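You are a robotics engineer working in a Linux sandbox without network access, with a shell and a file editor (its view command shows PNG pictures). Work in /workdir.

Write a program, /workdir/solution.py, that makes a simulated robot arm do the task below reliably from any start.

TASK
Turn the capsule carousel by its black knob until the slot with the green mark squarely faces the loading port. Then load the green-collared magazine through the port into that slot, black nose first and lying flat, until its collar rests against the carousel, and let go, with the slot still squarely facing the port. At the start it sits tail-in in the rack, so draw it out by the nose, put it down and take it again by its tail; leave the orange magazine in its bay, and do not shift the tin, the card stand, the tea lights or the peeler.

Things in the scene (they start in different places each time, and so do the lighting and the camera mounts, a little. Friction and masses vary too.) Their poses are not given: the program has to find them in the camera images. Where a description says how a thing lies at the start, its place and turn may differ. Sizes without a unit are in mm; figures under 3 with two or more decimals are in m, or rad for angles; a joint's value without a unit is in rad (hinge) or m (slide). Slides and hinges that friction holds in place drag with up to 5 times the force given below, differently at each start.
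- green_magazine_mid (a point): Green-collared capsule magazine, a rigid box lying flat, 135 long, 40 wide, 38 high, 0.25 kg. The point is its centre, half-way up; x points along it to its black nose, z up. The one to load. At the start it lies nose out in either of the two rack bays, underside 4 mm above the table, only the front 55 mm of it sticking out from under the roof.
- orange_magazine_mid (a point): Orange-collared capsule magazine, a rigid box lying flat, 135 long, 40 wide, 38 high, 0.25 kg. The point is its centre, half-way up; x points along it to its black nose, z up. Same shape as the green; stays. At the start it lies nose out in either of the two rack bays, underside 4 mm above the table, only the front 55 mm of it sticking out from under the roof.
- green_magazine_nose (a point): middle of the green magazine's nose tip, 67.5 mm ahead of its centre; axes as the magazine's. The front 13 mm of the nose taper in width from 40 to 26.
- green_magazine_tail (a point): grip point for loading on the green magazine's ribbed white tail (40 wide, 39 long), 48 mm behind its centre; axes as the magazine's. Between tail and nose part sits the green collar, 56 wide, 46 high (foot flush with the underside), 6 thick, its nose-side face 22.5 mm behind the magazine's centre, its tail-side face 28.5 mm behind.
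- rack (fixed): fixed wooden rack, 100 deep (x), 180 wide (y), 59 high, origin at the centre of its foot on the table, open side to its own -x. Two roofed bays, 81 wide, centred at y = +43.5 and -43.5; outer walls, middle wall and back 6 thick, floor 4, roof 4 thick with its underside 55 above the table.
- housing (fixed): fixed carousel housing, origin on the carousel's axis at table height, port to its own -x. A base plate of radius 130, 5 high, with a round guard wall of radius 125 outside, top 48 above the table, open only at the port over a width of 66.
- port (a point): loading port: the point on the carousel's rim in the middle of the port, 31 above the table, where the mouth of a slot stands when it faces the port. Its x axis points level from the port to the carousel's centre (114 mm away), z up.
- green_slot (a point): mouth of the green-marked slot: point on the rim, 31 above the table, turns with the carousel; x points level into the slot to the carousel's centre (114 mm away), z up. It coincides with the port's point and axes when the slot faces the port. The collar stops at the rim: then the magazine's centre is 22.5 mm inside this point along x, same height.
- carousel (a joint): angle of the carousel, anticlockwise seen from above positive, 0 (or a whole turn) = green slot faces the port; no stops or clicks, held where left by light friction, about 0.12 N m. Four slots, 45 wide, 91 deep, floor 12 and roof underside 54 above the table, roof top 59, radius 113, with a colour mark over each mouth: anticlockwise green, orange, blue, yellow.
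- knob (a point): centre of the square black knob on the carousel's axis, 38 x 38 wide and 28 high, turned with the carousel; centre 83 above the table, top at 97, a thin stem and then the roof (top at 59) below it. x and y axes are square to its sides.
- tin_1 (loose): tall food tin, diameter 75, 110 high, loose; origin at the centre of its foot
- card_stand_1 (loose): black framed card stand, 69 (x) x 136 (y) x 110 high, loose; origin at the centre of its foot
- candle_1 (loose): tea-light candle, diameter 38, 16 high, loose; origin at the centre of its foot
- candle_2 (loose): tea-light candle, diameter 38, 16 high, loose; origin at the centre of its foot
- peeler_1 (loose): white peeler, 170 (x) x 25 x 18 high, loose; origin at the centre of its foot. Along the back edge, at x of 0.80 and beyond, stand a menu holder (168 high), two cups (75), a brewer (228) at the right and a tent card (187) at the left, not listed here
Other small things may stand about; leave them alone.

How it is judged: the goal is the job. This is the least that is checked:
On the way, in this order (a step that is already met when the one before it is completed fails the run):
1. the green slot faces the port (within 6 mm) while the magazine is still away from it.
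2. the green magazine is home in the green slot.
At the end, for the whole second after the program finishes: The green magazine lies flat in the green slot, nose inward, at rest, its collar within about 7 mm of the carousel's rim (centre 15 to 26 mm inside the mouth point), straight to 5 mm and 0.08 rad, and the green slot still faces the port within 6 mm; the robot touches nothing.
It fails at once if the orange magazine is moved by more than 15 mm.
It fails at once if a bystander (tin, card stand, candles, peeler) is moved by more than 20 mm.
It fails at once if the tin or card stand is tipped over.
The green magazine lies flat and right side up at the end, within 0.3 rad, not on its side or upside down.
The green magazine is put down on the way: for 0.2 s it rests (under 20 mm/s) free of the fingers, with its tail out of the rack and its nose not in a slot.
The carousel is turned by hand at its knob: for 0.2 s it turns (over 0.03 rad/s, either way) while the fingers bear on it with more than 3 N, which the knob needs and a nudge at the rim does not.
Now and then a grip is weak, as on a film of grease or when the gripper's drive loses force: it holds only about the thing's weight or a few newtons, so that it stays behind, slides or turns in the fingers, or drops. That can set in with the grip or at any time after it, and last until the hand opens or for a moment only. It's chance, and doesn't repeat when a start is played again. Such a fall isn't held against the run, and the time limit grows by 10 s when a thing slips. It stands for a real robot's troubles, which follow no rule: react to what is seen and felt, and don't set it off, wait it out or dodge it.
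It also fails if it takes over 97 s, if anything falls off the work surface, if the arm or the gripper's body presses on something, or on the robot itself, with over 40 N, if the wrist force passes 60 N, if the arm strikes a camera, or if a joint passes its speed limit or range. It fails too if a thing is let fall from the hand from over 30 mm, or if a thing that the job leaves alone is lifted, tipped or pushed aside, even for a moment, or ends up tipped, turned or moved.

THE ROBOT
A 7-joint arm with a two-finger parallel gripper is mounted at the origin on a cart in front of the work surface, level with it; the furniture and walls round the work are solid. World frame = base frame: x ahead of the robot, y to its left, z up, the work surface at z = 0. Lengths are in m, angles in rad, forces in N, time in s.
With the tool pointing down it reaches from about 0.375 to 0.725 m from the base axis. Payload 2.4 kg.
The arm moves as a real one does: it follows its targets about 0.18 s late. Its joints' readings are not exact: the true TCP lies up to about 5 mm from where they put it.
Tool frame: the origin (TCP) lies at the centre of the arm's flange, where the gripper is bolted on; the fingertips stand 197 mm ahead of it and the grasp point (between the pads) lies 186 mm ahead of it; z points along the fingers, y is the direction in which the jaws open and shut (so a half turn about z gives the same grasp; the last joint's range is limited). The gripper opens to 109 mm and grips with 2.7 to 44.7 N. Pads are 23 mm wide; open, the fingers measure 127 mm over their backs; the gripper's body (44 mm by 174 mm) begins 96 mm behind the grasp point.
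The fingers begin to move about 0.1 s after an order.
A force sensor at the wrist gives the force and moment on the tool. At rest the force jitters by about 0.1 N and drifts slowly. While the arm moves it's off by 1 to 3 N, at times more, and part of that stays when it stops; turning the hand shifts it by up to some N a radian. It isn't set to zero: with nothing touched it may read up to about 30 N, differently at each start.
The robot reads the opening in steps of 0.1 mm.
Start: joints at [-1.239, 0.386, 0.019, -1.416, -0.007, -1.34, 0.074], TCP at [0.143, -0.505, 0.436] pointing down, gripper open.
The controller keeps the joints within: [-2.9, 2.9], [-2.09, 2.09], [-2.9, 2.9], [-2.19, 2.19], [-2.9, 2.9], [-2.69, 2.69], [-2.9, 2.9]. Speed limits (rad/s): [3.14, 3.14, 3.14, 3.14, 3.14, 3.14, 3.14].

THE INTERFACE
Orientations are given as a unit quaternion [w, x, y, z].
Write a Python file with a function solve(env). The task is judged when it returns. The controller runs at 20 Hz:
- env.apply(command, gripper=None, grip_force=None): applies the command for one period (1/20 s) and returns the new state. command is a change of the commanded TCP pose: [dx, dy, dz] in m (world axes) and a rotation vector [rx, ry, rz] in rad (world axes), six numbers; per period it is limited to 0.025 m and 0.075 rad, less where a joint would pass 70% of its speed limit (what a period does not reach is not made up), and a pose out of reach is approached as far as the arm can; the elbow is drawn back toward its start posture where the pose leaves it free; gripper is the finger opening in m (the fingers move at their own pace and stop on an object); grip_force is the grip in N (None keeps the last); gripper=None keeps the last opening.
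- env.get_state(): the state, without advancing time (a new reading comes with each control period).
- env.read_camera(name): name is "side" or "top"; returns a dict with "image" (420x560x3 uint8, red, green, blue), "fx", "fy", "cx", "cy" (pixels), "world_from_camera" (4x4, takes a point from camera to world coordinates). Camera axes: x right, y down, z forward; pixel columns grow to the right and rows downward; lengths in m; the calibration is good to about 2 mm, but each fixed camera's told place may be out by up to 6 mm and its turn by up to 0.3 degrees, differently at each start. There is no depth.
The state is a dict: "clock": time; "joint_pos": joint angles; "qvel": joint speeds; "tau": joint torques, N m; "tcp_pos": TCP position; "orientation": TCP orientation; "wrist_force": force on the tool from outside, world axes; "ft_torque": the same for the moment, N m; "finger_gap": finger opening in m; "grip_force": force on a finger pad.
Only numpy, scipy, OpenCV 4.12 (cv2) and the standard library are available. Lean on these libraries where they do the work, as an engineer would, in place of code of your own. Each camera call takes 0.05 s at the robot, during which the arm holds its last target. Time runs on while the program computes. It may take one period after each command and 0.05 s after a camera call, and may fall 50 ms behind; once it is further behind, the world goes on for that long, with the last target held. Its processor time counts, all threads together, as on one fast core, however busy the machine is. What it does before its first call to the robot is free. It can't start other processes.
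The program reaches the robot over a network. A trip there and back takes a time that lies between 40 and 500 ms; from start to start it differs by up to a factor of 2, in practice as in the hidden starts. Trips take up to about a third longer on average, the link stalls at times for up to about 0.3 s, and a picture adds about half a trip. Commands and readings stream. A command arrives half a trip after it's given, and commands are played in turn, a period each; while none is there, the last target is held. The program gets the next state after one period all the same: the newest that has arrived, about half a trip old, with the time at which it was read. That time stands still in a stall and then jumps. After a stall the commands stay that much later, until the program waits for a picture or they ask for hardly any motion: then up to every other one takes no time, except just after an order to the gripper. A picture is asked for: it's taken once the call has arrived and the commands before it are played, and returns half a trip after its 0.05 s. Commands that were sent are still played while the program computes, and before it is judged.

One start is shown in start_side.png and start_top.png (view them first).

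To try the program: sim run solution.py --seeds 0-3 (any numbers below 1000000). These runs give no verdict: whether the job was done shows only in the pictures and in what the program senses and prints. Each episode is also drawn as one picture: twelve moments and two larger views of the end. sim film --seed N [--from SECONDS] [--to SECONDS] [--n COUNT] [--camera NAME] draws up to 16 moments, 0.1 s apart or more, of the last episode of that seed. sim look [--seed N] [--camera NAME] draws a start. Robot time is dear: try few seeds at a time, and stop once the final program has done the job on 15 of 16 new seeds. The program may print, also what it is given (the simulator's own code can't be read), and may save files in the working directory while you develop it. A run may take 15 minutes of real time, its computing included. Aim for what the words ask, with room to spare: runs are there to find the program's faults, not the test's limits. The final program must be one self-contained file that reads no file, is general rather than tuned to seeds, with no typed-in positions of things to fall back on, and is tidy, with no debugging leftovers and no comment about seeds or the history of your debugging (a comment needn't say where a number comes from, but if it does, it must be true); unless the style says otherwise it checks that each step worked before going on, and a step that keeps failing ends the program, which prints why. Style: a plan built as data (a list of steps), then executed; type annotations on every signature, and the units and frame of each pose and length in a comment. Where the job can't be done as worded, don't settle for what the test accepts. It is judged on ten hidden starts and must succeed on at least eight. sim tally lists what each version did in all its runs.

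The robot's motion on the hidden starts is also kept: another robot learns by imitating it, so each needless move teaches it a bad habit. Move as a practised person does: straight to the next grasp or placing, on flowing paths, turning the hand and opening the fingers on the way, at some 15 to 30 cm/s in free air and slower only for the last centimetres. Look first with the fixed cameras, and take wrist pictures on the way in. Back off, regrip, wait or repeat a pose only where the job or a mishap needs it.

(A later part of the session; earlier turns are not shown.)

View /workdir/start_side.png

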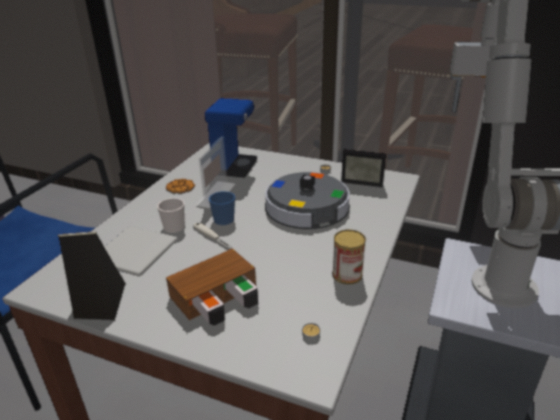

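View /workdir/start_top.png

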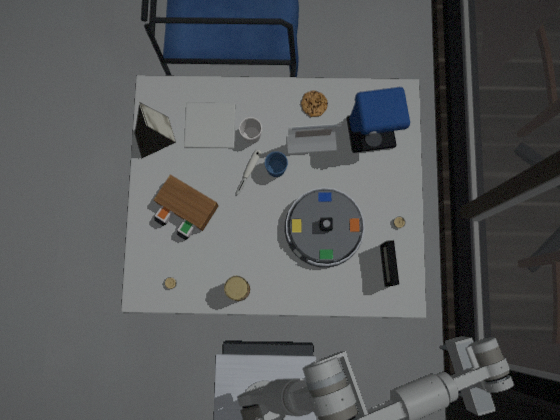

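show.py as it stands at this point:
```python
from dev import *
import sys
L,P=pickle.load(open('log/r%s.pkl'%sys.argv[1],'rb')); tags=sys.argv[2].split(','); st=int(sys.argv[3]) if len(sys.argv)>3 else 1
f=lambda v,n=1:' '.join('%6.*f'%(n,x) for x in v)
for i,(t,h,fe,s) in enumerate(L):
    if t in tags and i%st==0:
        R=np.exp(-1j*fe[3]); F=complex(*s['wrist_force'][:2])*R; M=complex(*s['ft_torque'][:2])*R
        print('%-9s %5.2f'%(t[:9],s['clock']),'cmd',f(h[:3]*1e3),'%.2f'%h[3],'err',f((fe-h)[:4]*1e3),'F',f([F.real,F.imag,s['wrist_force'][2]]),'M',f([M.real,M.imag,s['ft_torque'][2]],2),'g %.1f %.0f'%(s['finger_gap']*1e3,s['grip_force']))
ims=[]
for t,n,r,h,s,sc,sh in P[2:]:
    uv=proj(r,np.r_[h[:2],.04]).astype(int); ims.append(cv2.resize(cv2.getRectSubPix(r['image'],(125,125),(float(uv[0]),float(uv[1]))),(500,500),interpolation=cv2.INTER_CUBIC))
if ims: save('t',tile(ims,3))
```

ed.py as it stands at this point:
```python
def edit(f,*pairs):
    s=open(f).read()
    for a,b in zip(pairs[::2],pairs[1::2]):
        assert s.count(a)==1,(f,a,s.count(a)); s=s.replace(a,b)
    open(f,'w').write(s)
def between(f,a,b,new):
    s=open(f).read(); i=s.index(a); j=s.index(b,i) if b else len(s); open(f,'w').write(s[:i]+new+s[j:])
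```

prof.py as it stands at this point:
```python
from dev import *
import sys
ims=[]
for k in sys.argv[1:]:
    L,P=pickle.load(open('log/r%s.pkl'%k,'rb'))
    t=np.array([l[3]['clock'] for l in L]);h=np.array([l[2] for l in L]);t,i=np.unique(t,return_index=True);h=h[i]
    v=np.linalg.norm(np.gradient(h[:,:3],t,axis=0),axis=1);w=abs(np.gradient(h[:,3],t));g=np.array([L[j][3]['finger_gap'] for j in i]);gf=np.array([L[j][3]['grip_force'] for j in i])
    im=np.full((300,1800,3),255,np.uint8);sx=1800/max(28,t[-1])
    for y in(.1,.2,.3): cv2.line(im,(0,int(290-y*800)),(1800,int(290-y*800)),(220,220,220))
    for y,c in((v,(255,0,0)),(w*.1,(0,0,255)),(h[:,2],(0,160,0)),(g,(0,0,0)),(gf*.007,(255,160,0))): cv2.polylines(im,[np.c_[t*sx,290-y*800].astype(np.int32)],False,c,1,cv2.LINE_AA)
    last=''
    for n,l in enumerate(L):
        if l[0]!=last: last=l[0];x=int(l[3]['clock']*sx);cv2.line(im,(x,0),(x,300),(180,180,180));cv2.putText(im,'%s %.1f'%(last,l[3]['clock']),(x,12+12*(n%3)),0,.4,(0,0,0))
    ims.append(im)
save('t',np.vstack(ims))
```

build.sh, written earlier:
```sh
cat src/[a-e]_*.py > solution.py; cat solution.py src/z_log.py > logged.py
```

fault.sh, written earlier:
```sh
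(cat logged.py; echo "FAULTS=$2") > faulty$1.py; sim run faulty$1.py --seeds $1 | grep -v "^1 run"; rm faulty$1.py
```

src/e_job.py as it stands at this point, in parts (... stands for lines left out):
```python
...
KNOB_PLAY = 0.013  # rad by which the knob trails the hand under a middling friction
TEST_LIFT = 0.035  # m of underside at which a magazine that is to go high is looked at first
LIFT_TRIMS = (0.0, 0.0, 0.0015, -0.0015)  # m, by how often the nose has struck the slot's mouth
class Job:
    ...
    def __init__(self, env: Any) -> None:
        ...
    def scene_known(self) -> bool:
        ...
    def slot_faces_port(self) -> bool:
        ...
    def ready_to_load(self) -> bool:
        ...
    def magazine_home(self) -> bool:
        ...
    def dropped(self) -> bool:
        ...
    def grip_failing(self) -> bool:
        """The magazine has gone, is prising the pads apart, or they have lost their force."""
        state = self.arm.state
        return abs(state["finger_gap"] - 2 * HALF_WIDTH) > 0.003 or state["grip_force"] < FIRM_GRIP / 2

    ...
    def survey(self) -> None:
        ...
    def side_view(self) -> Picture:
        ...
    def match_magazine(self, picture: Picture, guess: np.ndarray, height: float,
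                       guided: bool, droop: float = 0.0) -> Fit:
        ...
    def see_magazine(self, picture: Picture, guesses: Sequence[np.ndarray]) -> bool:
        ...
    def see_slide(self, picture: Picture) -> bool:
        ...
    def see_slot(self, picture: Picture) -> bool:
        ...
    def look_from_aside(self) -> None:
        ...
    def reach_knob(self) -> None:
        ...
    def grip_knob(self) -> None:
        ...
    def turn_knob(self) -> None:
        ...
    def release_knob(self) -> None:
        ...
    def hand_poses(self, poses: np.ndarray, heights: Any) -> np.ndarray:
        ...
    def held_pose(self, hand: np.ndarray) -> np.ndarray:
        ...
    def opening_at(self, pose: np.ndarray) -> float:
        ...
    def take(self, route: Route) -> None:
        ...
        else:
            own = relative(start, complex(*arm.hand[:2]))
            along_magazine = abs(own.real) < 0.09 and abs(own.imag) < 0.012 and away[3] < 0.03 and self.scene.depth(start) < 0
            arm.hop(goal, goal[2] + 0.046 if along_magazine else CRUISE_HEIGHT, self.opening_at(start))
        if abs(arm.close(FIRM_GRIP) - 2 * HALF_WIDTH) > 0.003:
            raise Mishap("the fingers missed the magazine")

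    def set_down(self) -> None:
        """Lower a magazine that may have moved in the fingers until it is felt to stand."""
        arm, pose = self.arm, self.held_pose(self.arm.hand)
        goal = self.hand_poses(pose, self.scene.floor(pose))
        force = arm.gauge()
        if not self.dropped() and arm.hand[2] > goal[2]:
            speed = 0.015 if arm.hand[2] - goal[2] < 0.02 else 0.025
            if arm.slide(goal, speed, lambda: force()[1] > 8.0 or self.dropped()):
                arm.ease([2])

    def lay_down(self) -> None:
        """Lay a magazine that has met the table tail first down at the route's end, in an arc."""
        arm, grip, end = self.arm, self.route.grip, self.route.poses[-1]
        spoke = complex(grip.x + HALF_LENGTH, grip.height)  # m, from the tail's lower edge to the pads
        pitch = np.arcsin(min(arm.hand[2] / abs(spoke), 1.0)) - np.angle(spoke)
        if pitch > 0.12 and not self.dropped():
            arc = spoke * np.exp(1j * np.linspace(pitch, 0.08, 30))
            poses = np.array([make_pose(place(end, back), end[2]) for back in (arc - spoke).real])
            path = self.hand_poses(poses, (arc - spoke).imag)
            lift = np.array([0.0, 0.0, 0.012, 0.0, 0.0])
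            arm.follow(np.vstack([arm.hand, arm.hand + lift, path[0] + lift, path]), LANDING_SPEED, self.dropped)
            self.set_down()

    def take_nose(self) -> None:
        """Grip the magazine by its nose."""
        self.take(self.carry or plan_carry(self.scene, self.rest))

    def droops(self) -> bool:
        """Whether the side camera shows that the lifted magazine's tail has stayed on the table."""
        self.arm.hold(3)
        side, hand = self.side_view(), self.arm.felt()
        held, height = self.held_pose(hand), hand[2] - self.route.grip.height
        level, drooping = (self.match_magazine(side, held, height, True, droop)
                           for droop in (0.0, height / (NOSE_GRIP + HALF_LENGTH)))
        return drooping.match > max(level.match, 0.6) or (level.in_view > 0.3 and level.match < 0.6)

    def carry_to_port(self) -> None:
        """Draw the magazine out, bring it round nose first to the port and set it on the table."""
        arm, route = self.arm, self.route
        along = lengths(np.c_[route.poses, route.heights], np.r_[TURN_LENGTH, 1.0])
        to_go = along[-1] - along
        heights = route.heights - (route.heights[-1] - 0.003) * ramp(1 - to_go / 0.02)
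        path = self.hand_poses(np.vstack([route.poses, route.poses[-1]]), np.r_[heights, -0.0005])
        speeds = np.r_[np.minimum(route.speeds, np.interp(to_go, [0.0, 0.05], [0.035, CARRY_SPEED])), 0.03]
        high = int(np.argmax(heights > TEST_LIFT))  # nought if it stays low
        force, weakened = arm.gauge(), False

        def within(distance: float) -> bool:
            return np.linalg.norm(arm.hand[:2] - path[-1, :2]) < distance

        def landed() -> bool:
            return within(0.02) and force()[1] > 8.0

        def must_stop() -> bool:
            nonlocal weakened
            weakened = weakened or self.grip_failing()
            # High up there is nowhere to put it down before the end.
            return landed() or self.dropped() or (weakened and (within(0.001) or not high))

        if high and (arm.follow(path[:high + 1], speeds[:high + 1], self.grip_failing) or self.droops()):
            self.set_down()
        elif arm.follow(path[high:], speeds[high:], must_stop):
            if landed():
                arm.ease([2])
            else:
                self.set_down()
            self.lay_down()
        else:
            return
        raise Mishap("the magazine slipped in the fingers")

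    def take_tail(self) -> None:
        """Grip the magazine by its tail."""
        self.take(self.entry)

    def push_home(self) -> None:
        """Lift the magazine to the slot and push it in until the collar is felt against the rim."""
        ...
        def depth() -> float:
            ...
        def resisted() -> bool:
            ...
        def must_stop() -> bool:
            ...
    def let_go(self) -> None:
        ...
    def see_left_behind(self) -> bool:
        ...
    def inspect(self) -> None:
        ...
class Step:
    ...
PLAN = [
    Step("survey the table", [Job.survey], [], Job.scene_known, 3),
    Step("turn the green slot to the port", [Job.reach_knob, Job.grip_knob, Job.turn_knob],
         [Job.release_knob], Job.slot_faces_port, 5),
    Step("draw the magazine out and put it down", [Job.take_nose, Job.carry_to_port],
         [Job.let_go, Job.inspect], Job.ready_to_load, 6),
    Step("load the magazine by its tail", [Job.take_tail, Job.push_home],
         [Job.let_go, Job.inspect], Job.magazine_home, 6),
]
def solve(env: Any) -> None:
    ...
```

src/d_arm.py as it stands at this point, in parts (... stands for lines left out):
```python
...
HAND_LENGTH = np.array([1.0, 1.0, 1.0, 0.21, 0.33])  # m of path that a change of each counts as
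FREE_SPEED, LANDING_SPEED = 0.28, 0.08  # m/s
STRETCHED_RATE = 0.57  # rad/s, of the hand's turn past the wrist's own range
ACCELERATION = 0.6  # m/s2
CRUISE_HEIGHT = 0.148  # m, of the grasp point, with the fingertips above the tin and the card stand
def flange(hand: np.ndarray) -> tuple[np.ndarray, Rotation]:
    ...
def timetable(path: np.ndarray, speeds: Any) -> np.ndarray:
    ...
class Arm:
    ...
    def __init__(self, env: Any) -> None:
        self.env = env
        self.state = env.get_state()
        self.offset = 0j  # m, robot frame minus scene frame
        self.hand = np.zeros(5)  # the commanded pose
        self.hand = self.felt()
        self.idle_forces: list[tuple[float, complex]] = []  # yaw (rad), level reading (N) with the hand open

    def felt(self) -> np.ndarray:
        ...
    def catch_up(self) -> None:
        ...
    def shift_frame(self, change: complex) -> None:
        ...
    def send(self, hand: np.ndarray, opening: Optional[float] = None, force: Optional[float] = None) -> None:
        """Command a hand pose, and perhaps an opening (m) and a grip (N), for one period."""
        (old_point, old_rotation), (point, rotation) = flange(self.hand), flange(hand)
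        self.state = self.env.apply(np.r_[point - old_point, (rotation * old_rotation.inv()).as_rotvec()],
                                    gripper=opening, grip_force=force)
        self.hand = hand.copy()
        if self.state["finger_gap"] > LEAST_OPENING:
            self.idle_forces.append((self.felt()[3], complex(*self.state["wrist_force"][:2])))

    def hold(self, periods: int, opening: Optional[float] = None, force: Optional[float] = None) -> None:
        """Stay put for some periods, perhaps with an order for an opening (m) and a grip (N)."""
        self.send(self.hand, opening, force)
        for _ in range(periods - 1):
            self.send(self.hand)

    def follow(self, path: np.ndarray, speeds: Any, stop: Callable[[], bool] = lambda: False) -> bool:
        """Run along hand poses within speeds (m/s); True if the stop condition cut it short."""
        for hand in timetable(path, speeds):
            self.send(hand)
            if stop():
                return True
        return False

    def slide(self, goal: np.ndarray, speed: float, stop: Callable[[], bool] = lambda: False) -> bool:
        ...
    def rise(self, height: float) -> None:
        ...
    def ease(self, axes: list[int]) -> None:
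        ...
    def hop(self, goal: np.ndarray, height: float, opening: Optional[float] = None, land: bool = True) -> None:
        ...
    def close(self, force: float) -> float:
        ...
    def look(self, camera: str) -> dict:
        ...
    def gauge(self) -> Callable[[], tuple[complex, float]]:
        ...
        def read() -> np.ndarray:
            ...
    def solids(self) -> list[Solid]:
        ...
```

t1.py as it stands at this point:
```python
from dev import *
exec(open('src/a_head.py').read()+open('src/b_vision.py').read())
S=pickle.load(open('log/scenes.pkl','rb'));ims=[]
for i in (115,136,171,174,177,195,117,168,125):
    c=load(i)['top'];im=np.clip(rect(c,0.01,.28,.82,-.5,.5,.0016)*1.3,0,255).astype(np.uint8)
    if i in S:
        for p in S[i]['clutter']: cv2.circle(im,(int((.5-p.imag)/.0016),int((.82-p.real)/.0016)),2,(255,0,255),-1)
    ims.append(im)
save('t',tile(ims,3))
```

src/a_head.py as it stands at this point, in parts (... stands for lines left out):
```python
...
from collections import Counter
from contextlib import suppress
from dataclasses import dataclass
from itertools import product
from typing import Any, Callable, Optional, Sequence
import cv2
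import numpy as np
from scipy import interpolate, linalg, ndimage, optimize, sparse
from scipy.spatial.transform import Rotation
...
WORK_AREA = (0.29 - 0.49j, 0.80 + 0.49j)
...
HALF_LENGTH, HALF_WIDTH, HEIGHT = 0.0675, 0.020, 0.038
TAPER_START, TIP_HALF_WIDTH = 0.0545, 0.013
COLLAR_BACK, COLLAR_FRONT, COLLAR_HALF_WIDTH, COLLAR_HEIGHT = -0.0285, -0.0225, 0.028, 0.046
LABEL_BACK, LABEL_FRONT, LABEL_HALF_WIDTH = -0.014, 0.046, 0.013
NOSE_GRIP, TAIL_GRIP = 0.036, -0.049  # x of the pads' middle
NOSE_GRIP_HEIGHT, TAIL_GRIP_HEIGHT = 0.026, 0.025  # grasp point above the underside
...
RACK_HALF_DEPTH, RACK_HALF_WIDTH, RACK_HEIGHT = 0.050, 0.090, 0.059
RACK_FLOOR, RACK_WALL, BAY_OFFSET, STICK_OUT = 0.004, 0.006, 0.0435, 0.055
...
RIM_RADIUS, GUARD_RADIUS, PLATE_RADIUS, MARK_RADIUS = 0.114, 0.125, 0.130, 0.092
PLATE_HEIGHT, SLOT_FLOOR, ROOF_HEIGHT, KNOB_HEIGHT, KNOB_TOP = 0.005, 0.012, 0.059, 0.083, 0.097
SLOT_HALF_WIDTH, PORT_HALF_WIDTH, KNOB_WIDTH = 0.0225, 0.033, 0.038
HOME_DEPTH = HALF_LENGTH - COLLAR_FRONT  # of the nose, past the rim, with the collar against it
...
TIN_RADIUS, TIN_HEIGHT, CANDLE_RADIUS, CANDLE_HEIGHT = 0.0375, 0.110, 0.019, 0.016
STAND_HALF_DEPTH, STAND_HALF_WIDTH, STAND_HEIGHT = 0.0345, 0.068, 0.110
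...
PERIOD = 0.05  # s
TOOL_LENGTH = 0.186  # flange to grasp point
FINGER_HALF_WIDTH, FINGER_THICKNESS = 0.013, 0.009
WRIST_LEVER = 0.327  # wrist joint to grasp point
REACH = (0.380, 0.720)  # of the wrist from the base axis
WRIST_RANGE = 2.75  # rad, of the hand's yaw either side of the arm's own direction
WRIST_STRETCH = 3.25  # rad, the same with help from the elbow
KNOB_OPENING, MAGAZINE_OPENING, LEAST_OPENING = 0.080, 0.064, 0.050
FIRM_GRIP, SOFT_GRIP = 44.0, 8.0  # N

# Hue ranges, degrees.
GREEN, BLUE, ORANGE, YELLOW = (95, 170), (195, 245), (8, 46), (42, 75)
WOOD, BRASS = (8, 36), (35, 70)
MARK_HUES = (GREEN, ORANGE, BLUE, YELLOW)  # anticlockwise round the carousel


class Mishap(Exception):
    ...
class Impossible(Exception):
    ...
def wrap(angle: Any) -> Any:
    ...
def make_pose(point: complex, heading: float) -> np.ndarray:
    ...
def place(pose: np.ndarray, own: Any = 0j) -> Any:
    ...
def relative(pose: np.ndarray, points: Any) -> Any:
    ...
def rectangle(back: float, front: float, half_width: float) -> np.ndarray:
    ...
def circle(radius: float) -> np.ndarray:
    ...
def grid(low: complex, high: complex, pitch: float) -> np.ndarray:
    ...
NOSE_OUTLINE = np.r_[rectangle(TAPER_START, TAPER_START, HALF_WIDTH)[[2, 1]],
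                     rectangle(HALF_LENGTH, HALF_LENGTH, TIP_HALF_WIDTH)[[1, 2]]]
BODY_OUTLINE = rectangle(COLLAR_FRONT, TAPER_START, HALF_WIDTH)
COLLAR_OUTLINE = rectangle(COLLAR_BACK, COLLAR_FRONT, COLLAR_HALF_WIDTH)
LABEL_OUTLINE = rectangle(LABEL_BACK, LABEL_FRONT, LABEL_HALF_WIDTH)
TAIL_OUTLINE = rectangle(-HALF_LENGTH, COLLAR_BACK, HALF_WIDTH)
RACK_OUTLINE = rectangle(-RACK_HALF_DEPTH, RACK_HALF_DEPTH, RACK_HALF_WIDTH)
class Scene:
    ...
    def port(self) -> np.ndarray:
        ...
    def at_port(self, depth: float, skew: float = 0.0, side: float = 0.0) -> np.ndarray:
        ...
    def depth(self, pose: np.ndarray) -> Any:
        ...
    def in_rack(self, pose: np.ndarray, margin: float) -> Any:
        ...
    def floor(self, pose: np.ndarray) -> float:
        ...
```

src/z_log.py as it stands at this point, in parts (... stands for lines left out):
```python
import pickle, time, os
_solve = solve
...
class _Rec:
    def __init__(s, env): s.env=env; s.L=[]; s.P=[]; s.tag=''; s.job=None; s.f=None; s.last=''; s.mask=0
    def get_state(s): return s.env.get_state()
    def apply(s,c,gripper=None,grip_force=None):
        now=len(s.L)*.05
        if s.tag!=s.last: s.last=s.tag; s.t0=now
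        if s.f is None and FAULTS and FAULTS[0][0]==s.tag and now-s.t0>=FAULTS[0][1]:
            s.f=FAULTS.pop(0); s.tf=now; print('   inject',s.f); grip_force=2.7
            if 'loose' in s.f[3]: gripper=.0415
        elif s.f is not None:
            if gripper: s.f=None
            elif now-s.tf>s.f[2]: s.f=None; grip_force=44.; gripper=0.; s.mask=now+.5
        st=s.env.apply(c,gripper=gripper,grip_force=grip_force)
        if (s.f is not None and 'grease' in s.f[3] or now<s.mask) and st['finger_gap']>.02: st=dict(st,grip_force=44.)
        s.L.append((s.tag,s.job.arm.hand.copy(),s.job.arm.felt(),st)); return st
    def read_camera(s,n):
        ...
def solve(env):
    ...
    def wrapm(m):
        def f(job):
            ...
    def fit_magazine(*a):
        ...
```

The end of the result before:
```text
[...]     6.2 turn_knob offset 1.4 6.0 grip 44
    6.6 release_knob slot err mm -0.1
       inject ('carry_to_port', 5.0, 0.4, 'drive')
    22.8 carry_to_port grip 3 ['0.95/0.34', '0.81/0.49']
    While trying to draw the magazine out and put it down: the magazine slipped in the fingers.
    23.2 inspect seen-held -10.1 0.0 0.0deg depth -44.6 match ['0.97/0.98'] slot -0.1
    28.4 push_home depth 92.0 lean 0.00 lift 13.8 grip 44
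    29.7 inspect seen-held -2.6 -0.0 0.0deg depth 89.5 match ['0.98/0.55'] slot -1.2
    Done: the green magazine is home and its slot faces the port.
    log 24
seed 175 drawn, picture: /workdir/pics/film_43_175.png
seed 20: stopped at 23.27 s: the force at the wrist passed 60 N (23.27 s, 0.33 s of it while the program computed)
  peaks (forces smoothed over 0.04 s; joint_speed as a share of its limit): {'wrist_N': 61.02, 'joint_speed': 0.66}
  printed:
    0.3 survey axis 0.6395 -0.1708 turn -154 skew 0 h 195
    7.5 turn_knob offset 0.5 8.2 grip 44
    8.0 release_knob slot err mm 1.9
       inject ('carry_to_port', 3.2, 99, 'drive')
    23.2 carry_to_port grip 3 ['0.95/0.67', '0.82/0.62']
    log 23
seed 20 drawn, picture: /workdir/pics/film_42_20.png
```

```bash
cd /workdir && sim film --seed 20 --from 15.5 --to 23.3 --n 16 --camera side;  python show.py 23 carry_to_port 3 | tail -50
```

View /workdir/pics/part_2_20.png

```text
picture: /workdir/pics/part_2_20.png
carry_to_ 15.73 cmd  405.9   89.1  221.0 1.34 err  -24.3   43.5    2.1 -265.9 F   -8.5  -16.8    0.6 M  -0.29   0.10  -0.17 g 40.1 3
carry_to_ 15.88 cmd  418.6   67.8  221.0 1.48 err  -23.2   44.2    3.3 -267.2 F  -10.4  -18.0   -1.1 M  -0.36   0.28  -0.08 g 40.5 3
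carry_to_ 16.03 cmd  431.4   47.1  221.0 1.62 err  -25.3   41.7    3.2 -275.1 F  -11.7  -15.9   -0.9 M  -0.16   0.04  -0.16 g 40.2 3
carry_to_ 16.18 cmd  444.2   27.0  221.0 1.77 err  -25.0   41.2    3.4 -276.1 F  -13.3  -15.1   -1.2 M  -0.19   0.13  -0.21 g 40.2 3
carry_to_ 16.33 cmd  457.0    7.5  221.0 1.92 err  -25.5   39.5    3.5 -278.7 F  -16.8  -12.2    1.6 M  -0.15   0.15  -0.27 g 40.2 3
carry_to_ 16.48 cmd  469.6  -11.4  221.0 2.06 err  -25.4   38.3    3.5 -283.5 F  -19.0  -11.8    0.7 M  -0.16   0.17  -0.31 g 40.2 3
carry_to_ 16.63 cmd  482.0  -29.7  218.9 2.21 err  -25.2   37.4    5.5 -283.5 F  -19.8  -12.0   -0.8 M  -0.16   0.23  -0.36 g 40.0 3
carry_to_ 16.78 cmd  492.8  -45.8  208.7 2.35 err  -24.0   35.0   15.4 -278.1 F  -21.2   -8.4   -0.1 M  -0.11   0.35  -0.40 g 40.0 3
carry_to_ 16.93 cmd  499.5  -56.0  187.9 2.43 err  -16.8   24.2   32.5 -215.1 F  -24.6   -5.4    0.9 M  -0.08   0.29  -0.44 g 40.0 3
carry_to_ 17.08 cmd  501.4  -58.8  167.0 2.46 err  -10.1   11.6   42.1 -115.7 F  -22.6   -4.0    0.8 M  -0.07   0.26  -0.47 g 40.0 3
carry_to_ 17.23 cmd  501.4  -58.8  164.4 2.46 err   -0.4    1.9   24.4  -37.6 F  -25.2   -3.0   -1.0 M  -0.06   0.26  -0.47 g 40.0 3
carry_to_ 17.38 cmd  501.4  -58.8  160.6 2.46 err   -0.7   -0.2   13.2   -8.4 F  -24.1   -2.0   -0.3 M  -0.07   0.24  -0.47 g 40.0 3
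carry_to_ 17.53 cmd  501.4  -58.8  156.9 2.46 err   -0.5   -0.8   10.3   -1.2 F  -23.4   -1.7   -0.1 M  -0.07   0.24  -0.47 g 40.0 3
carry_to_ 17.68 cmd  501.4  -58.8  153.1 2.46 err   -0.8   -1.2    9.2   -0.5 F  -24.1   -2.2   -0.1 M  -0.07   0.24  -0.47 g 40.0 3
carry_to_ 17.83 cmd  501.4  -58.8  149.4 2.46 err   -0.9   -0.9    8.9    0.0 F  -23.6   -2.3   -0.4 M  -0.07   0.24  -0.47 g 40.0 3
carry_to_ 17.98 cmd  501.4  -58.8  145.6 2.46 err   -1.0   -0.5    8.5    0.6 F  -23.7   -2.0    0.0 M  -0.07   0.24  -0.48 g 40.0 3
carry_to_ 18.13 cmd  501.4  -58.8  141.9 2.46 err   -1.0   -0.4    8.4    0.8 F  -23.7   -1.3    0.2 M  -0.07   0.24  -0.47 g 40.0 3
carry_to_ 18.28 cmd  501.4  -58.8  138.1 2.46 err   -1.0   -0.3    8.4    0.9 F  -23.8   -1.5   -0.3 M  -0.07   0.24  -0.48 g 40.0 3
carry_to_ 18.43 cmd  501.4  -58.8  134.4 2.46 err   -1.0   -0.3    8.4    0.8 F  -23.3   -1.5   -0.1 M  -0.07   0.24  -0.47 g 40.0 3
carry_to_ 18.58 cmd  501.4  -58.8  130.6 2.46 err   -1.0   -0.3    8.6    0.8 F  -23.4   -2.0   -0.1 M  -0.07   0.24  -0.47 g 40.0 3
carry_to_ 18.73 cmd  501.4  -58.8  126.9 2.46 err   -1.0   -0.3    8.4    0.8 F  -23.5   -1.7   -0.4 M  -0.08   0.25  -0.47 g 40.0 3
carry_to_ 18.88 cmd  501.4  -58.8  123.1 2.46 err   -1.0   -0.3    8.4    0.8 F  -23.5   -1.9   -0.7 M  -0.07   0.25  -0.47 g 40.0 3
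carry_to_ 19.03 cmd  501.4  -58.8  119.4 2.46 err   -1.0   -0.3    8.4    0.7 F  -23.7   -1.8   -0.2 M  -0.07   0.24  -0.48 g 40.0 3
carry_to_ 19.18 cmd  501.4  -58.8  115.6 2.46 err   -1.0   -0.3    8.4    0.7 F  -23.2   -1.2    7.9 M   0.03   0.15  -0.48 g 40.0 3
carry_to_ 19.33 cmd  501.4  -58.8  111.9 2.46 err   -0.2   -0.4    9.8   -0.3 F  -22.8   -1.2    8.1 M   0.08   0.11  -0.47 g 40.0 3
carry_to_ 19.48 cmd  501.4  -58.8  108.1 2.46 err   -0.6   -0.4    9.5   -0.0 F  -22.6   -0.9    7.6 M   0.09   0.09  -0.48 g 40.0 3
carry_to_ 19.63 cmd  501.4  -58.8  104.4 2.46 err   -0.8   -0.3    8.8    0.2 F  -22.9   -1.3    7.7 M   0.08   0.08  -0.47 g 40.0 3
carry_to_ 19.78 cmd  501.4  -58.8  100.6 2.46 err   -1.0   -0.3    8.6    0.3 F  -23.1   -1.3    7.7 M   0.09   0.06  -0.47 g 40.0 3
carry_to_ 19.93 cmd  501.4  -58.8   96.9 2.46 err   -1.1   -0.2    8.4    0.2 F  -22.5   -1.5    7.8 M   0.11   0.04  -0.48 g 40.0 3
carry_to_ 20.08 cmd  501.4  -58.8   93.1 2.46 err   -1.2   -0.1    8.6   -0.0 F  -22.6   -1.2    7.8 M   0.12   0.02  -0.47 g 40.0 3
carry_to_ 20.23 cmd  501.4  -58.8   89.4 2.46 err   -1.2   -0.2    8.3    0.2 F  -22.1   -1.1    7.3 M   0.13   0.01  -0.47 g 40.0 3
carry_to_ 20.38 cmd  501.4  -58.8   85.6 2.46 err   -1.2   -0.3    8.3    0.4 F  -22.2   -0.9    7.4 M   0.14  -0.01  -0.49 g 40.0 3
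carry_to_ 20.53 cmd  501.4  -58.8   81.9 2.46 err   -1.2   -0.3    8.3    0.5 F  -22.6   -1.0    7.6 M   0.14  -0.01  -0.48 g 40.0 3
carry_to_ 20.68 cmd  501.4  -58.8   78.1 2.46 err   -1.2   -0.4    8.3    0.6 F  -22.4   -0.3    6.9 M   0.16  -0.03  -0.48 g 40.0 3
carry_to_ 20.83 cmd  501.4  -58.8   74.4 2.46 err   -1.1   -0.5    8.4    0.7 F  -22.7   -0.7    7.6 M   0.15   0.10  -0.47 g 40.0 3
carry_to_ 20.98 cmd  501.4  -58.8   70.6 2.46 err   -0.5   -1.0    8.8    0.5 F  -23.6   -1.1    8.1 M   0.04   0.20  -0.47 g 40.0 3
carry_to_ 21.13 cmd  501.4  -58.8   66.9 2.46 err   -0.3   -1.2    8.7    0.5 F  -24.3   -1.6    7.8 M   0.05   0.25  -0.47 g 40.0 3
carry_to_ 21.28 cmd  501.4  -58.8   63.1 2.46 err   -0.2   -1.3    8.7    0.5 F  -23.5   -1.2    7.4 M   0.07   0.26  -0.48 g 40.0 3
carry_to_ 21.43 cmd  501.4  -58.8   59.4 2.46 err   -0.2   -1.3    8.7    0.5 F  -23.2   -1.6    7.8 M   0.07   0.25  -0.46 g 40.0 3
carry_to_ 21.58 cmd  501.4  -58.8   55.6 2.46 err   -0.2   -1.4    8.7    0.4 F  -23.8   -1.5    7.4 M   0.07   0.27  -0.47 g 40.0 3
carry_to_ 21.73 cmd  501.4  -58.8   51.9 2.46 err   -0.2   -1.4    8.7    0.4 F  -23.8   -1.3    7.5 M   0.07   0.27  -0.48 g 40.0 3
carry_to_ 21.88 cmd  501.4  -58.8   48.1 2.46 err   -0.2   -1.4    8.7    0.4 F  -23.3   -1.3    8.2 M   0.08   0.26  -0.47 g 40.0 3
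carry_to_ 22.03 cmd  501.4  -58.8   44.4 2.46 err   -0.3   -1.4    9.3    0.2 F  -19.8    0.1   26.1 M   0.44  -0.62  -0.53 g 40.0 12
carry_to_ 22.18 cmd  501.4  -58.8   53.7 2.46 err   -0.2   -1.4   -0.2    1.7 F  -15.0    0.7   42.6 M   0.62  -1.69  -0.48 g 40.0 20
carry_to_ 22.33 cmd  501.4  -58.8   57.0 2.46 err   -0.2   -1.4   -3.5    1.7 F  -20.6   -0.0   24.0 M   0.30  -0.50  -0.47 g 40.0 15
carry_to_ 22.48 cmd  500.0  -57.7   65.2 2.46 err    1.3   -2.4  -11.6    5.9 F  -24.3   -1.4    6.4 M   0.09   0.37  -0.45 g 40.0 7
carry_to_ 22.63 cmd  493.4  -52.4   64.5 2.46 err    3.2   -6.7   -8.7   -3.2 F  -24.2   -2.2   -0.7 M  -0.02   0.31  -0.47 g 40.0 4
carry_to_ 22.78 cmd  493.2  -52.3   54.1 2.46 err    5.2   -4.5    9.1   -0.8 F  -24.5   -1.9    0.6 M  -0.06   0.27  -0.48 g 40.0 4
carry_to_ 22.93 cmd  496.9  -55.3   43.3 2.46 err   -3.7    3.1   19.7    3.2 F  -22.9   -2.3    0.4 M  -0.07   0.20  -0.48 g 40.0 4
carry_to_ 23.08 cmd  499.5  -57.4   35.1 2.46 err   -5.2    6.0   20.6    6.8 F  -19.6   -1.6   29.7 M   0.15  -0.85  -0.47 g 40.0 16
```

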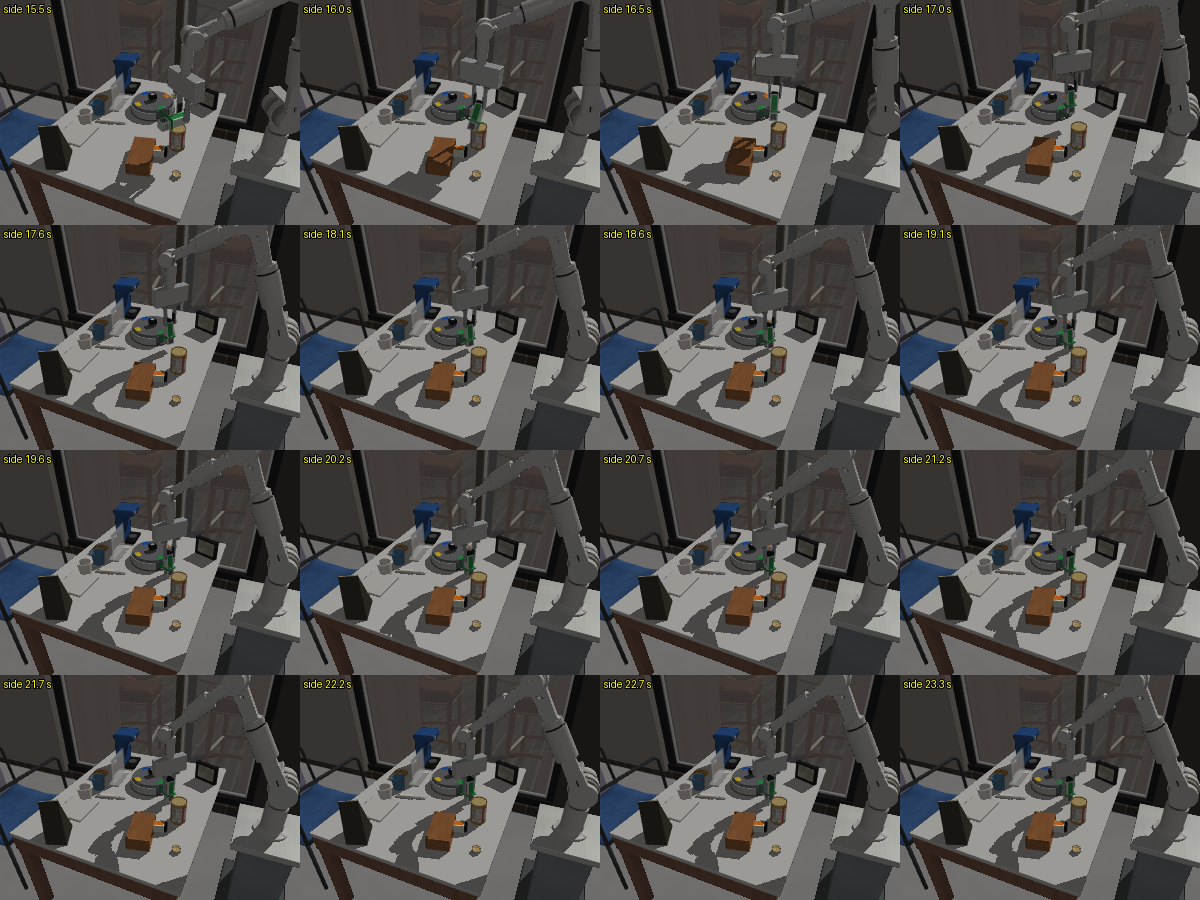

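```bash
cd /workdir && export OMP_NUM_THREADS=1; python - <<'E'
from ed import *
between('src/e_job.py','    def set_down','    def take_nose','''    def set_down(self) -> None:
        """Lower a magazine that may have moved in the fingers until it is felt to stand."""
        arm, pose = self.arm, self.held_pose(self.arm.hand)
        goal = self.hand_poses(pose, self.scene.floor(pose))
        if not self.dropped() and arm.hand[2] > goal[2]:
            force = arm.gauge()
            speed, touch = (0.025, 4.0) if arm.hand[2] > HALF_LENGTH + NOSE_GRIP else (0.018, 8.0)  # m/s, N
            if arm.slide(goal, speed, lambda: force()[1] > touch or self.dropped()):
                arm.ease([2])

    def lay_down(self) -> None:
        """Lay a magazine that has met the table tail first down at the route's end, in an arc."""
        arm, grip, end = self.arm, self.route.grip, self.route.poses[-1]
        spoke = complex(grip.x + HALF_LENGTH, grip.height)  # m, from the tail's lower edge to the pads
        pitch = np.arcsin(min(arm.hand[2] / abs(spoke), 1.0)) - np.angle(spoke)
        if pitch > 0.25 and not self.dropped():
            arc = spoke * np.exp(1j * np.linspace(pitch, 0.15, 30)) - spoke
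            path = self.hand_poses(np.array([make_pose(place(end, back), end[2]) for back in arc.real]), arc.imag)
            lift = np.array([0.0, 0.0, 0.012, 0.0, 0.0])
            arm.follow(np.vstack([arm.hand, arm.hand + lift, path[0] + lift, path]), LANDING_SPEED, self.dropped)
            self.set_down()

''')
between('src/e_job.py','    def droops','    def take_tail','''    def droops(self) -> bool:
        """Whether the side camera shows the lifted magazine hanging tail down."""
        self.arm.hold(3)
        side, hand = self.side_view(), self.arm.felt()
        held, height = self.held_pose(hand), hand[2] - self.route.grip.height
        level, drooping = (self.match_magazine(side, held, height, True, droop) for droop in (0.0, 0.35))
        return drooping.match > max(level.match, 0.6) or (level.in_view > 0.3 and level.match < 0.6)

    def carry_to_port(self) -> None:
        """Draw the magazine out, bring it round nose first to the port and set it on the table."""
        arm, route = self.arm, self.route
        along = lengths(np.c_[route.poses, route.heights], np.r_[TURN_LENGTH, 1.0])
        to_go = along[-1] - along
        heights = route.heights - (route.heights[-1] - 0.003) * ramp(1 - to_go / 0.02)
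        path = self.hand_poses(np.vstack([route.poses, route.poses[-1]]), np.r_[heights, -0.0005])
        speeds = np.r_[np.minimum(route.speeds, np.interp(to_go, [0.0, 0.05], [0.035, CARRY_SPEED])), 0.03]
        force, last_leg, firm = arm.gauge(), 0, True

        def landed() -> bool:
            return np.linalg.norm(arm.hand[:2] - path[-1, :2]) < 0.02 and force()[1] > 8.0

        if heights.max() > TEST_LIFT:
            # There is nowhere to put it down on the way over, so check the grip before and after.
            up = int(np.argmax(heights > TEST_LIFT))
            last_leg = int(np.argmax(np.linalg.norm(path[:, :2] - path[-1, :2], axis=1) < 0.0005))
            if arm.follow(path[:up + 1], speeds[:up + 1], self.grip_failing) or self.droops():
                self.set_down()
                raise Mishap("the magazine slipped in the fingers")
            firm = not (arm.follow(path[up:last_leg + 1], speeds[up:last_leg + 1], self.dropped) or self.droops())
        if firm and not arm.follow(path[last_leg:], speeds[last_leg:], lambda: landed() or self.grip_failing()):
            return
        if landed():
            arm.ease([2])
        else:
            self.set_down()
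        self.lay_down()
        raise Mishap("the magazine slipped in the fingers")

''')
E
sh build.sh; (sh fault.sh 126 "[('carry_to_port',5.6,0.5,'grease')]" > o1.txt &  sh fault.sh 20 "[('carry_to_port',3.2,99,'grease')]" > o2.txt; wait); cat o1.txt o2.txt
```

```text
seed 126: ran (25.71 s, 0.33 s of it while the program computed)
  peaks (forces smoothed over 0.04 s; joint_speed as a share of its limit): {'wrist_N': 48.69, 'joint_speed': 0.45}
  printed:
    0.3 survey axis 0.5299 -0.0682 turn -79 skew 0 h 195
    6.3 turn_knob offset -2.9 2.5 grip 44
    6.9 release_knob slot err mm -0.2
       inject ('carry_to_port', 5.6, 0.5, 'grease')
    17.4 carry_to_port grip 44 ['0.92/0.66', '0.84/0.63', '0.97/0.63', '0.55/0.57']
    17.8 inspect seen-held -3.0 0.0 0.0deg depth -35.1 match ['0.95/0.64'] slot -0.2
    22.9 push_home depth 88.6 lean 0.33 lift 13.8 grip 44
    24.4 inspect seen-held 1.8 -0.0 0.0deg depth 90.4 match ['0.99/0.36'] slot 0.2
    Done: the green magazine is home and its slot faces the port.
    log 25
seed 126 drawn, picture: /workdir/pics/film_44_126.png
seed 20: ran (32.51 s, 0.32 s of it while the program computed)
  peaks (forces smoothed over 0.04 s; joint_speed as a share of its limit): {'wrist_N': 16.25, 'joint_speed': 0.66}
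  printed:
    0.3 survey axis 0.6395 -0.1708 turn -154 skew 0 h 195
    7.4 turn_knob offset 0.5 8.2 grip 44
    8.0 release_knob slot err mm 1.9
       inject ('carry_to_port', 3.2, 99, 'grease')
    24.5 carry_to_port grip 44 ['0.95/0.67', '0.82/0.62', '0.26/0.35', '0.36/0.51']
    While trying to draw the magazine out and put it down: the magazine slipped in the fingers.
    24.9 inspect seen-held 4.2 -0.0 0.0deg depth -32.8 match ['0.95/0.36'] slot 1.9
    29.8 push_home depth 87.8 lean 0.00 lift 13.8 grip 44
    31.2 inspect seen-held 3.3 -0.0 0.0deg depth 91.2 match ['0.99/0.48'] slot 1.0
    Done: the green magazine is home and its slot faces the port.
    log 26
seed 20 drawn, picture: /workdir/pics/film_45_20.png
```

```bash
cd /workdir && export OMP_NUM_THREADS=1; python show.py 25 carry_to_port,let_go 1 | tail -36 | cut -c1-130; python prof.py 26 25 17 16
```

View /workdir/pics/t.png

```text
carry_to_ 17.01 cmd  370.4    9.9   45.1 2.73 err    0.4    0.2   36.2    0.6 F    5.1   14.7    4.7 M   0.22   0.02   0.08 g 40.0
carry_to_ 17.07 cmd  370.4    9.9   41.5 2.73 err   -0.6   -0.2   32.7   -1.9 F    4.5   14.4    4.7 M   0.14   0.03   0.06 g 40.0
carry_to_ 17.12 cmd  370.4    9.9   38.4 2.73 err   -0.8   -0.4   27.3   -0.8 F    4.3   14.3    4.5 M   0.15   0.05   0.07 g 40.0
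carry_to_ 17.17 cmd  370.4    9.9   35.7 2.73 err   -0.7   -0.4   23.8   -1.5 F    4.5   14.4    4.8 M   0.14   0.05   0.06 g 40.0
carry_to_ 17.22 cmd  370.4    9.9   33.4 2.73 err   -0.8   -0.4   20.8   -1.5 F    4.1   14.0    4.5 M   0.13   0.05   0.06 g 40.0
carry_to_ 17.27 cmd  370.4    9.9   31.4 2.73 err   -0.8   -0.4   18.1   -1.1 F    4.4   14.4    5.4 M   0.14   0.05   0.06 g 40.0
carry_to_ 17.31 cmd  370.4    9.9   29.7 2.73 err   -0.9   -0.4   15.8   -0.7 F    4.0   14.5    5.3 M   0.13   0.05   0.06 g 40.0
carry_to_ 17.37 cmd  370.4    9.9   28.4 2.73 err   -0.9   -0.4   14.2   -0.5 F    3.0   14.2   10.7 M   0.11  -0.32   0.06 g 39.6
carry_to_ 17.42 cmd  370.4    9.9   27.7 2.73 err   -0.9   -0.5   11.6   -1.3 F    3.0   13.9   10.4 M   0.20  -0.29   0.06 g 39.6
let_go    17.47 cmd  370.4    9.9   27.5 2.73 err   -0.5   -0.6    9.4   -0.8 F    5.5   14.1   38.3 M   0.28  -1.22   0.07 g 39.6
let_go    17.52 cmd  370.4    9.9   27.5 2.73 err   -0.4   -0.5    8.7   -0.6 F    9.3   13.9   49.2 M   0.13  -2.29   0.06 g 39.6
let_go    17.57 cmd  370.4    9.9   27.5 2.73 err   -0.4   -0.5    8.6   -0.7 F   11.7   14.3   56.2 M   0.21  -2.90   0.07 g 39.6
let_go    17.62 cmd  370.4    9.9   27.5 2.73 err   -0.4   -0.6    8.6   -0.7 F   10.7   14.9   55.5 M   0.46  -2.73   0.09 g 39.6
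let_go    22.97 cmd  395.7   -8.7   45.6 2.73 err    0.1   -0.0    1.7    1.3 F   16.9   14.6    6.5 M   0.16  -2.36   0.05 g 39.8
let_go    23.02 cmd  395.7   -8.7   45.6 2.73 err    0.1    0.0    1.6    1.3 F   16.6   14.5    6.7 M   0.17  -2.32   0.05 g 39.8
let_go    23.07 cmd  395.7   -8.7   45.6 2.73 err    0.1    0.0    1.6    1.3 F   13.3   14.6    6.7 M   0.13  -1.56   0.02 g 39.8
let_go    23.12 cmd  395.7   -8.7   45.6 2.73 err    0.0    0.0    0.8    1.7 F   10.5   14.7    6.1 M   0.25  -1.03   0.04 g 39.8
let_go    23.18 cmd  395.7   -8.7   45.6 2.73 err   -0.0    0.1    0.5    1.8 F    0.5   12.5    5.6 M   0.00   0.49   0.06 g 42.9
let_go    23.23 cmd  395.7   -8.7   45.8 2.73 err    3.8   -0.5   -0.5    7.9 F    4.0   14.5    6.7 M   0.15   0.12   0.10 g 48.9
let_go    23.27 cmd  395.7   -8.7   46.8 2.73 err    3.1   -0.4   -0.9    4.6 F    4.2   14.0    6.5 M   0.13   0.12   0.09 g 55.6
let_go    23.32 cmd  395.7   -8.7   49.0 2.73 err    2.3   -0.4   -2.9    5.9 F    3.8   14.5    6.7 M   0.12   0.13   0.10 g 61.0
let_go    23.34 cmd  395.7   -8.7   52.7 2.73 err    1.4   -0.4   -6.4    4.8 F    4.0   14.3    6.8 M   0.12   0.13   0.10 g 61.9
let_go    23.34 cmd  395.7   -8.7   58.0 2.73 err    1.2   -0.4  -11.6    4.5 F    4.0   14.3    6.8 M   0.12   0.13   0.10 g 61.9
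let_go    23.47 cmd  395.7   -8.7   64.7 2.73 err    1.2   -0.4  -18.4    4.5 F    3.5   14.4    6.1 M   0.11   0.15   0.10 g 63.9
let_go    23.52 cmd  395.7   -8.7   73.0 2.73 err    0.2   -0.5  -24.7    2.6 F    4.1   15.1    6.9 M   0.12   0.12   0.09 g 64.0
let_go    23.57 cmd  395.7   -8.7   82.7 2.73 err   -0.7   -0.5  -32.5    2.0 F    4.4   14.4    6.2 M   0.12   0.14   0.10 g 64.0
let_go    23.62 cmd  395.7   -8.7   93.8 2.73 err   -1.3   -0.5  -42.2    1.5 F    4.1   14.0    6.2 M   0.13   0.12   0.10 g 64.0
let_go    23.68 cmd  395.7   -8.7  105.2 2.73 err   -2.0   -0.5  -52.0    1.1 F    3.8   13.3    6.7 M   0.13   0.14   0.09 g 64.0
let_go    23.73 cmd  395.7   -8.7  115.7 2.73 err   -2.2   -0.5  -59.4    0.8 F    3.9   12.9    6.5 M   0.12   0.14   0.10 g 64.0
let_go    23.77 cmd  395.7   -8.7  124.7 2.73 err   -2.1   -0.5  -63.8    0.4 F    4.1   13.8    6.8 M   0.13   0.15   0.10 g 64.0
let_go    23.82 cmd  395.7   -8.7  132.3 2.73 err   -1.8   -0.6  -65.1   -0.0 F    3.1   14.4    7.0 M   0.12   0.14   0.10 g 64.0
let_go    23.88 cmd  395.7   -8.7  138.3 2.73 err   -1.6   -0.7  -63.3   -0.5 F    3.7   14.5    6.6 M   0.13   0.14   0.10 g 64.0
let_go    23.93 cmd  395.7   -8.7  142.8 2.73 err   -1.5   -0.8  -58.9   -1.0 F    5.1   14.4    6.8 M   0.13   0.14   0.09 g 64.0
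let_go    23.98 cmd  395.7   -8.7  145.8 2.73 err   -1.3   -0.8  -52.1   -1.4 F    3.9   15.3    6.5 M   0.13   0.13   0.10 g 64.0
let_go    24.02 cmd  395.7   -8.7  147.3 2.73 err   -1.1   -0.8  -43.7   -1.5 F    5.2   13.9    6.4 M   0.12   0.13   0.09 g 64.0
let_go    24.07 cmd  395.7   -8.7  147.9 2.73 err   -1.0   -0.8  -34.7   -1.4 F    4.3   13.5    6.8 M   0.12   0.12   0.10 g 64.0
```

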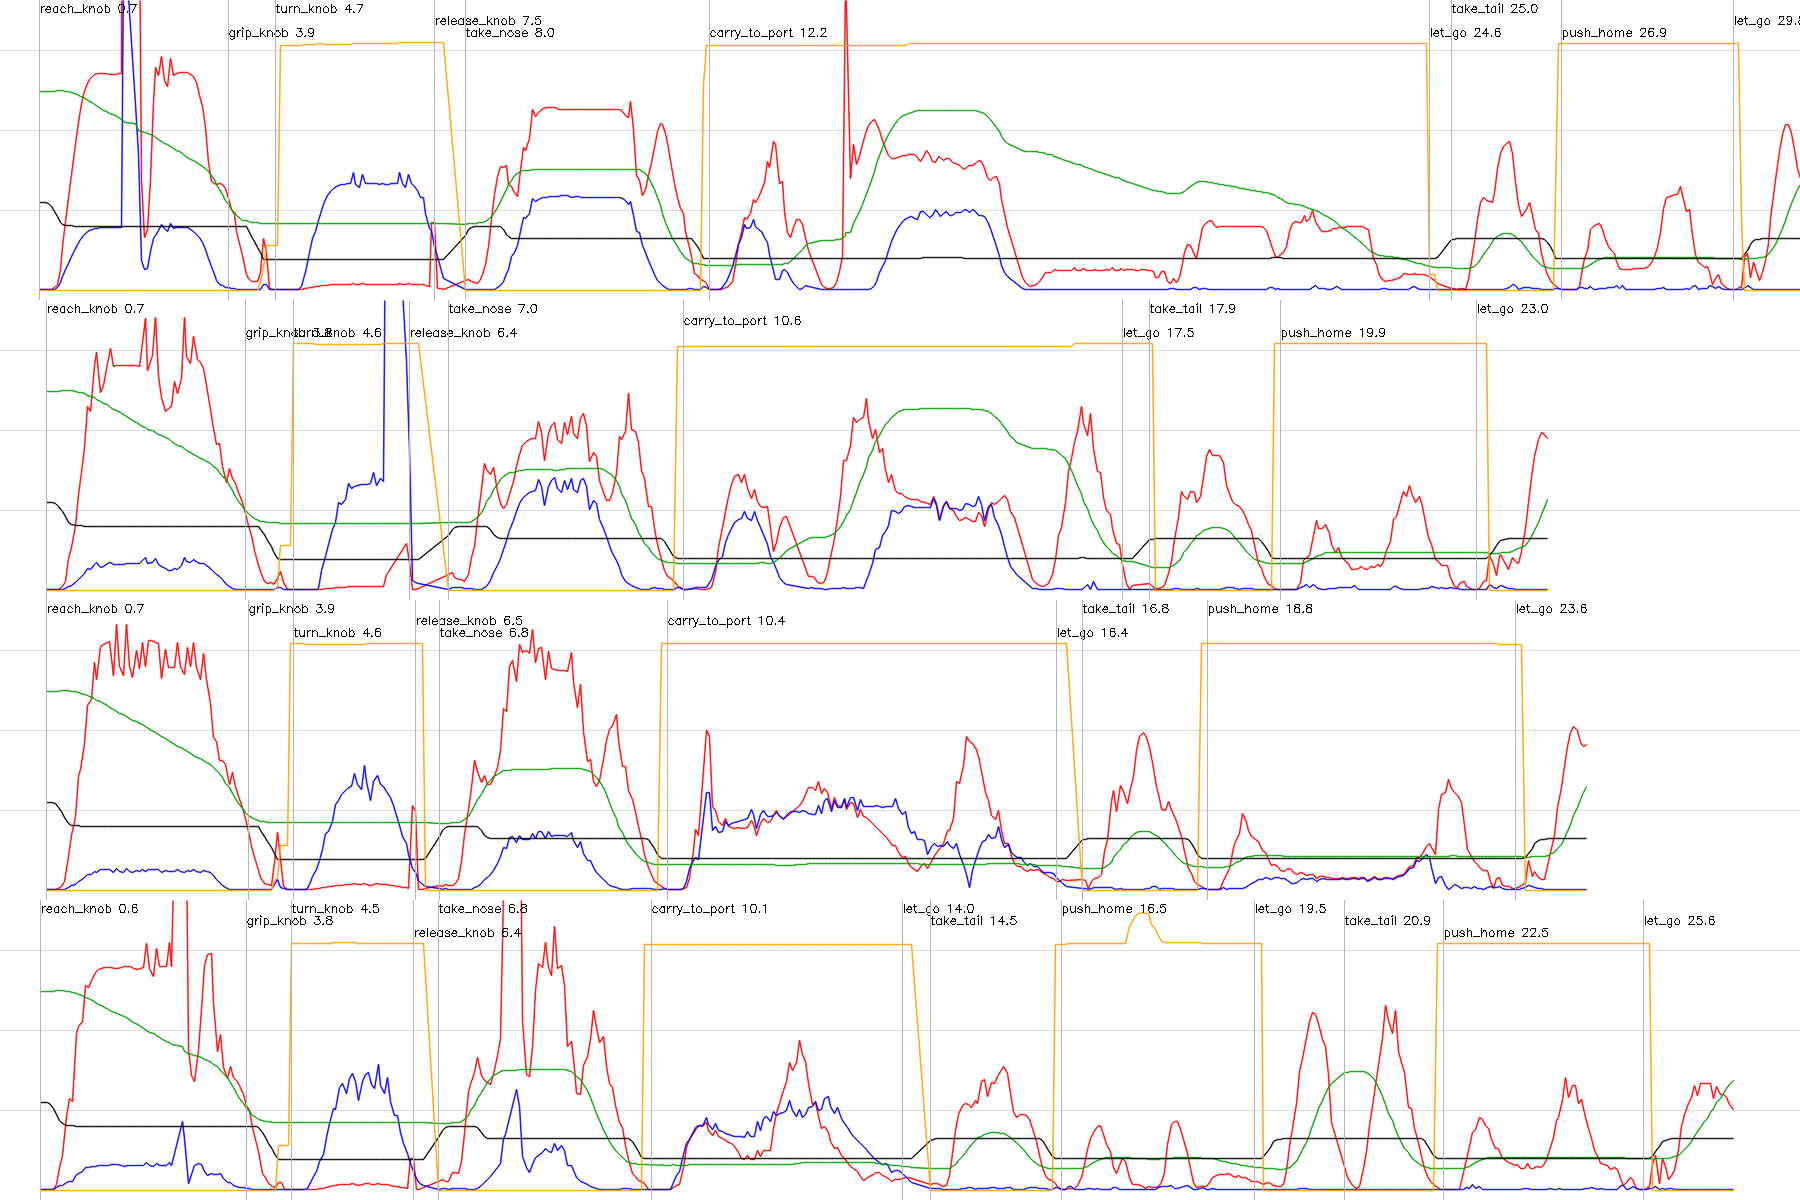

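```bash
cd /workdir && export OMP_NUM_THREADS=1; python - <<'E'
from ed import *
between('src/d_arm.py','    def follow','    def slide','''    def follow(self, path: np.ndarray, speeds: Any, stop: Callable[[], bool] = lambda: False,
               last_grip: Optional[float] = None) -> bool:
        """Run along hand poses within speeds (m/s); True if the stop condition cut it short.

        The grip may be changed (N) for the last moments of the way.
        """
        hands = timetable(path, speeds)
        for k, hand in enumerate(hands):
            self.send(hand, force=last_grip if k == max(len(hands) - 12, 0) else None)
            if stop():
                return True
        return False

''')
edit('src/d_arm.py',"        self.hand = hand.copy()\n        if","        self.hand, self.grip = hand.copy(), force or self.grip\n        if",
"        self.idle_forces: list","        self.grip = FIRM_GRIP  # N, as last ordered\n        self.idle_forces: list")
edit('src/a_head.py',"FIRM_GRIP, SOFT_GRIP = 44.0, 8.0  # N","FIRM_GRIP, SOFT_GRIP = 44.0, 8.0  # N\nLANDING_GRIP = 18.0  # N; if the magazine meets the table early, the pads slide instead of pressing it")
edit('src/e_job.py','state["grip_force"] < FIRM_GRIP / 2','state["grip_force"] < self.arm.grip / 2',
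"            force = arm.gauge()\n            speed, touch","            arm.hold(1, force=LANDING_GRIP)\n            force = arm.gauge()\n            speed, touch",
"lambda: landed() or self.grip_failing()):","lambda: landed() or self.grip_failing(),\n                                   LANDING_GRIP):")
edit('src/z_log.py',"            if gripper: s.f=None\n","            if grip_force: s.want=grip_force; grip_force=None\n            if gripper: s.f=None\n",
"grip_force=44.; gripper=0.","grip_force=s.want; gripper=0.","s.tf=now;","s.tf=now; s.want=s.job.arm.grip;")
E
sh build.sh; (sh fault.sh 126 "[('carry_to_port',5.6,0.5,'grease')]" > o1.txt &  sh fault.sh 182 "[('carry_to_port',0.2,99,'grease loose'),('push_home',1.5,99,'grease')]" > o2.txt; wait); cat o1.txt o2.txt
```

```text
seed 126: ran (25.71 s, 0.34 s of it while the program computed)
  peaks (forces smoothed over 0.04 s; joint_speed as a share of its limit): {'wrist_N': 32.11, 'joint_speed': 0.45}
  printed:
    0.3 survey axis 0.5299 -0.0682 turn -79 skew 0 h 195
    6.3 turn_knob offset -2.9 2.5 grip 44
    6.9 release_knob slot err mm -0.2
       inject ('carry_to_port', 5.6, 0.5, 'grease')
    17.4 carry_to_port grip 44 ['0.92/0.66', '0.84/0.63', '0.97/0.63', '0.55/0.57']
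    17.8 inspect seen-held -3.4 0.0 0.0deg depth -35.5 match ['0.95/0.65'] slot -0.2
    22.9 push_home depth 88.5 lean 0.33 lift 13.8 grip 44
    24.4 inspect seen-held 1.9 0.0 0.0deg depth 90.4 match ['0.99/0.36'] slot 0.2
    Done: the green magazine is home and its slot faces the port.
    log 28
seed 126 drawn, picture: /workdir/pics/film_46_126.png
seed 182: ran (22.7 s, 0.42 s of it while the program computed)
  peaks (forces smoothed over 0.04 s; joint_speed as a share of its limit): {'wrist_N': 10.09, 'joint_speed': 0.4}
  printed:
    0.2 survey axis 0.6025 -0.2878 turn 106 skew 0 h 8
    6.3 turn_knob offset 2.6 -3.7 grip 44
    6.6 release_knob slot err mm 1.3
       inject ('carry_to_port', 0.2, 99, 'grease loose')
    15.3 carry_to_port grip 44 []
    15.8 inspect seen-held 0.0 0.0 0.0deg depth -32.0 match ['0.00/0.00'] slot 1.3
    While trying to load the magazine by its tail: the fingers missed the magazine.
    21.3 inspect seen-held 0.0 0.0 0.0deg depth -32.0 match ['0.00/0.00', '0.00/0.00', '0.00/0.00', '0.00/0.00', '0.00/0.00', '0.00/0.00', '0.00/0.00', '0.00/0.00', '0.00/0.00', '0.00/0.00', '0.00/0.00', '0.00/0.00', '0.00/0.00', '0.00/0.00', '0.00/0.00', '0.00/0.00', '0.00/0.00', '0.00/0.00', '0.00/0.00', '0.00/0.00', '0.00/0.00'] slot 0.8
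    Stopped: the green magazine is not seen lying flat and right side up.
    log 27
seed 182 drawn, picture: /workdir/pics/film_47_182.png
```

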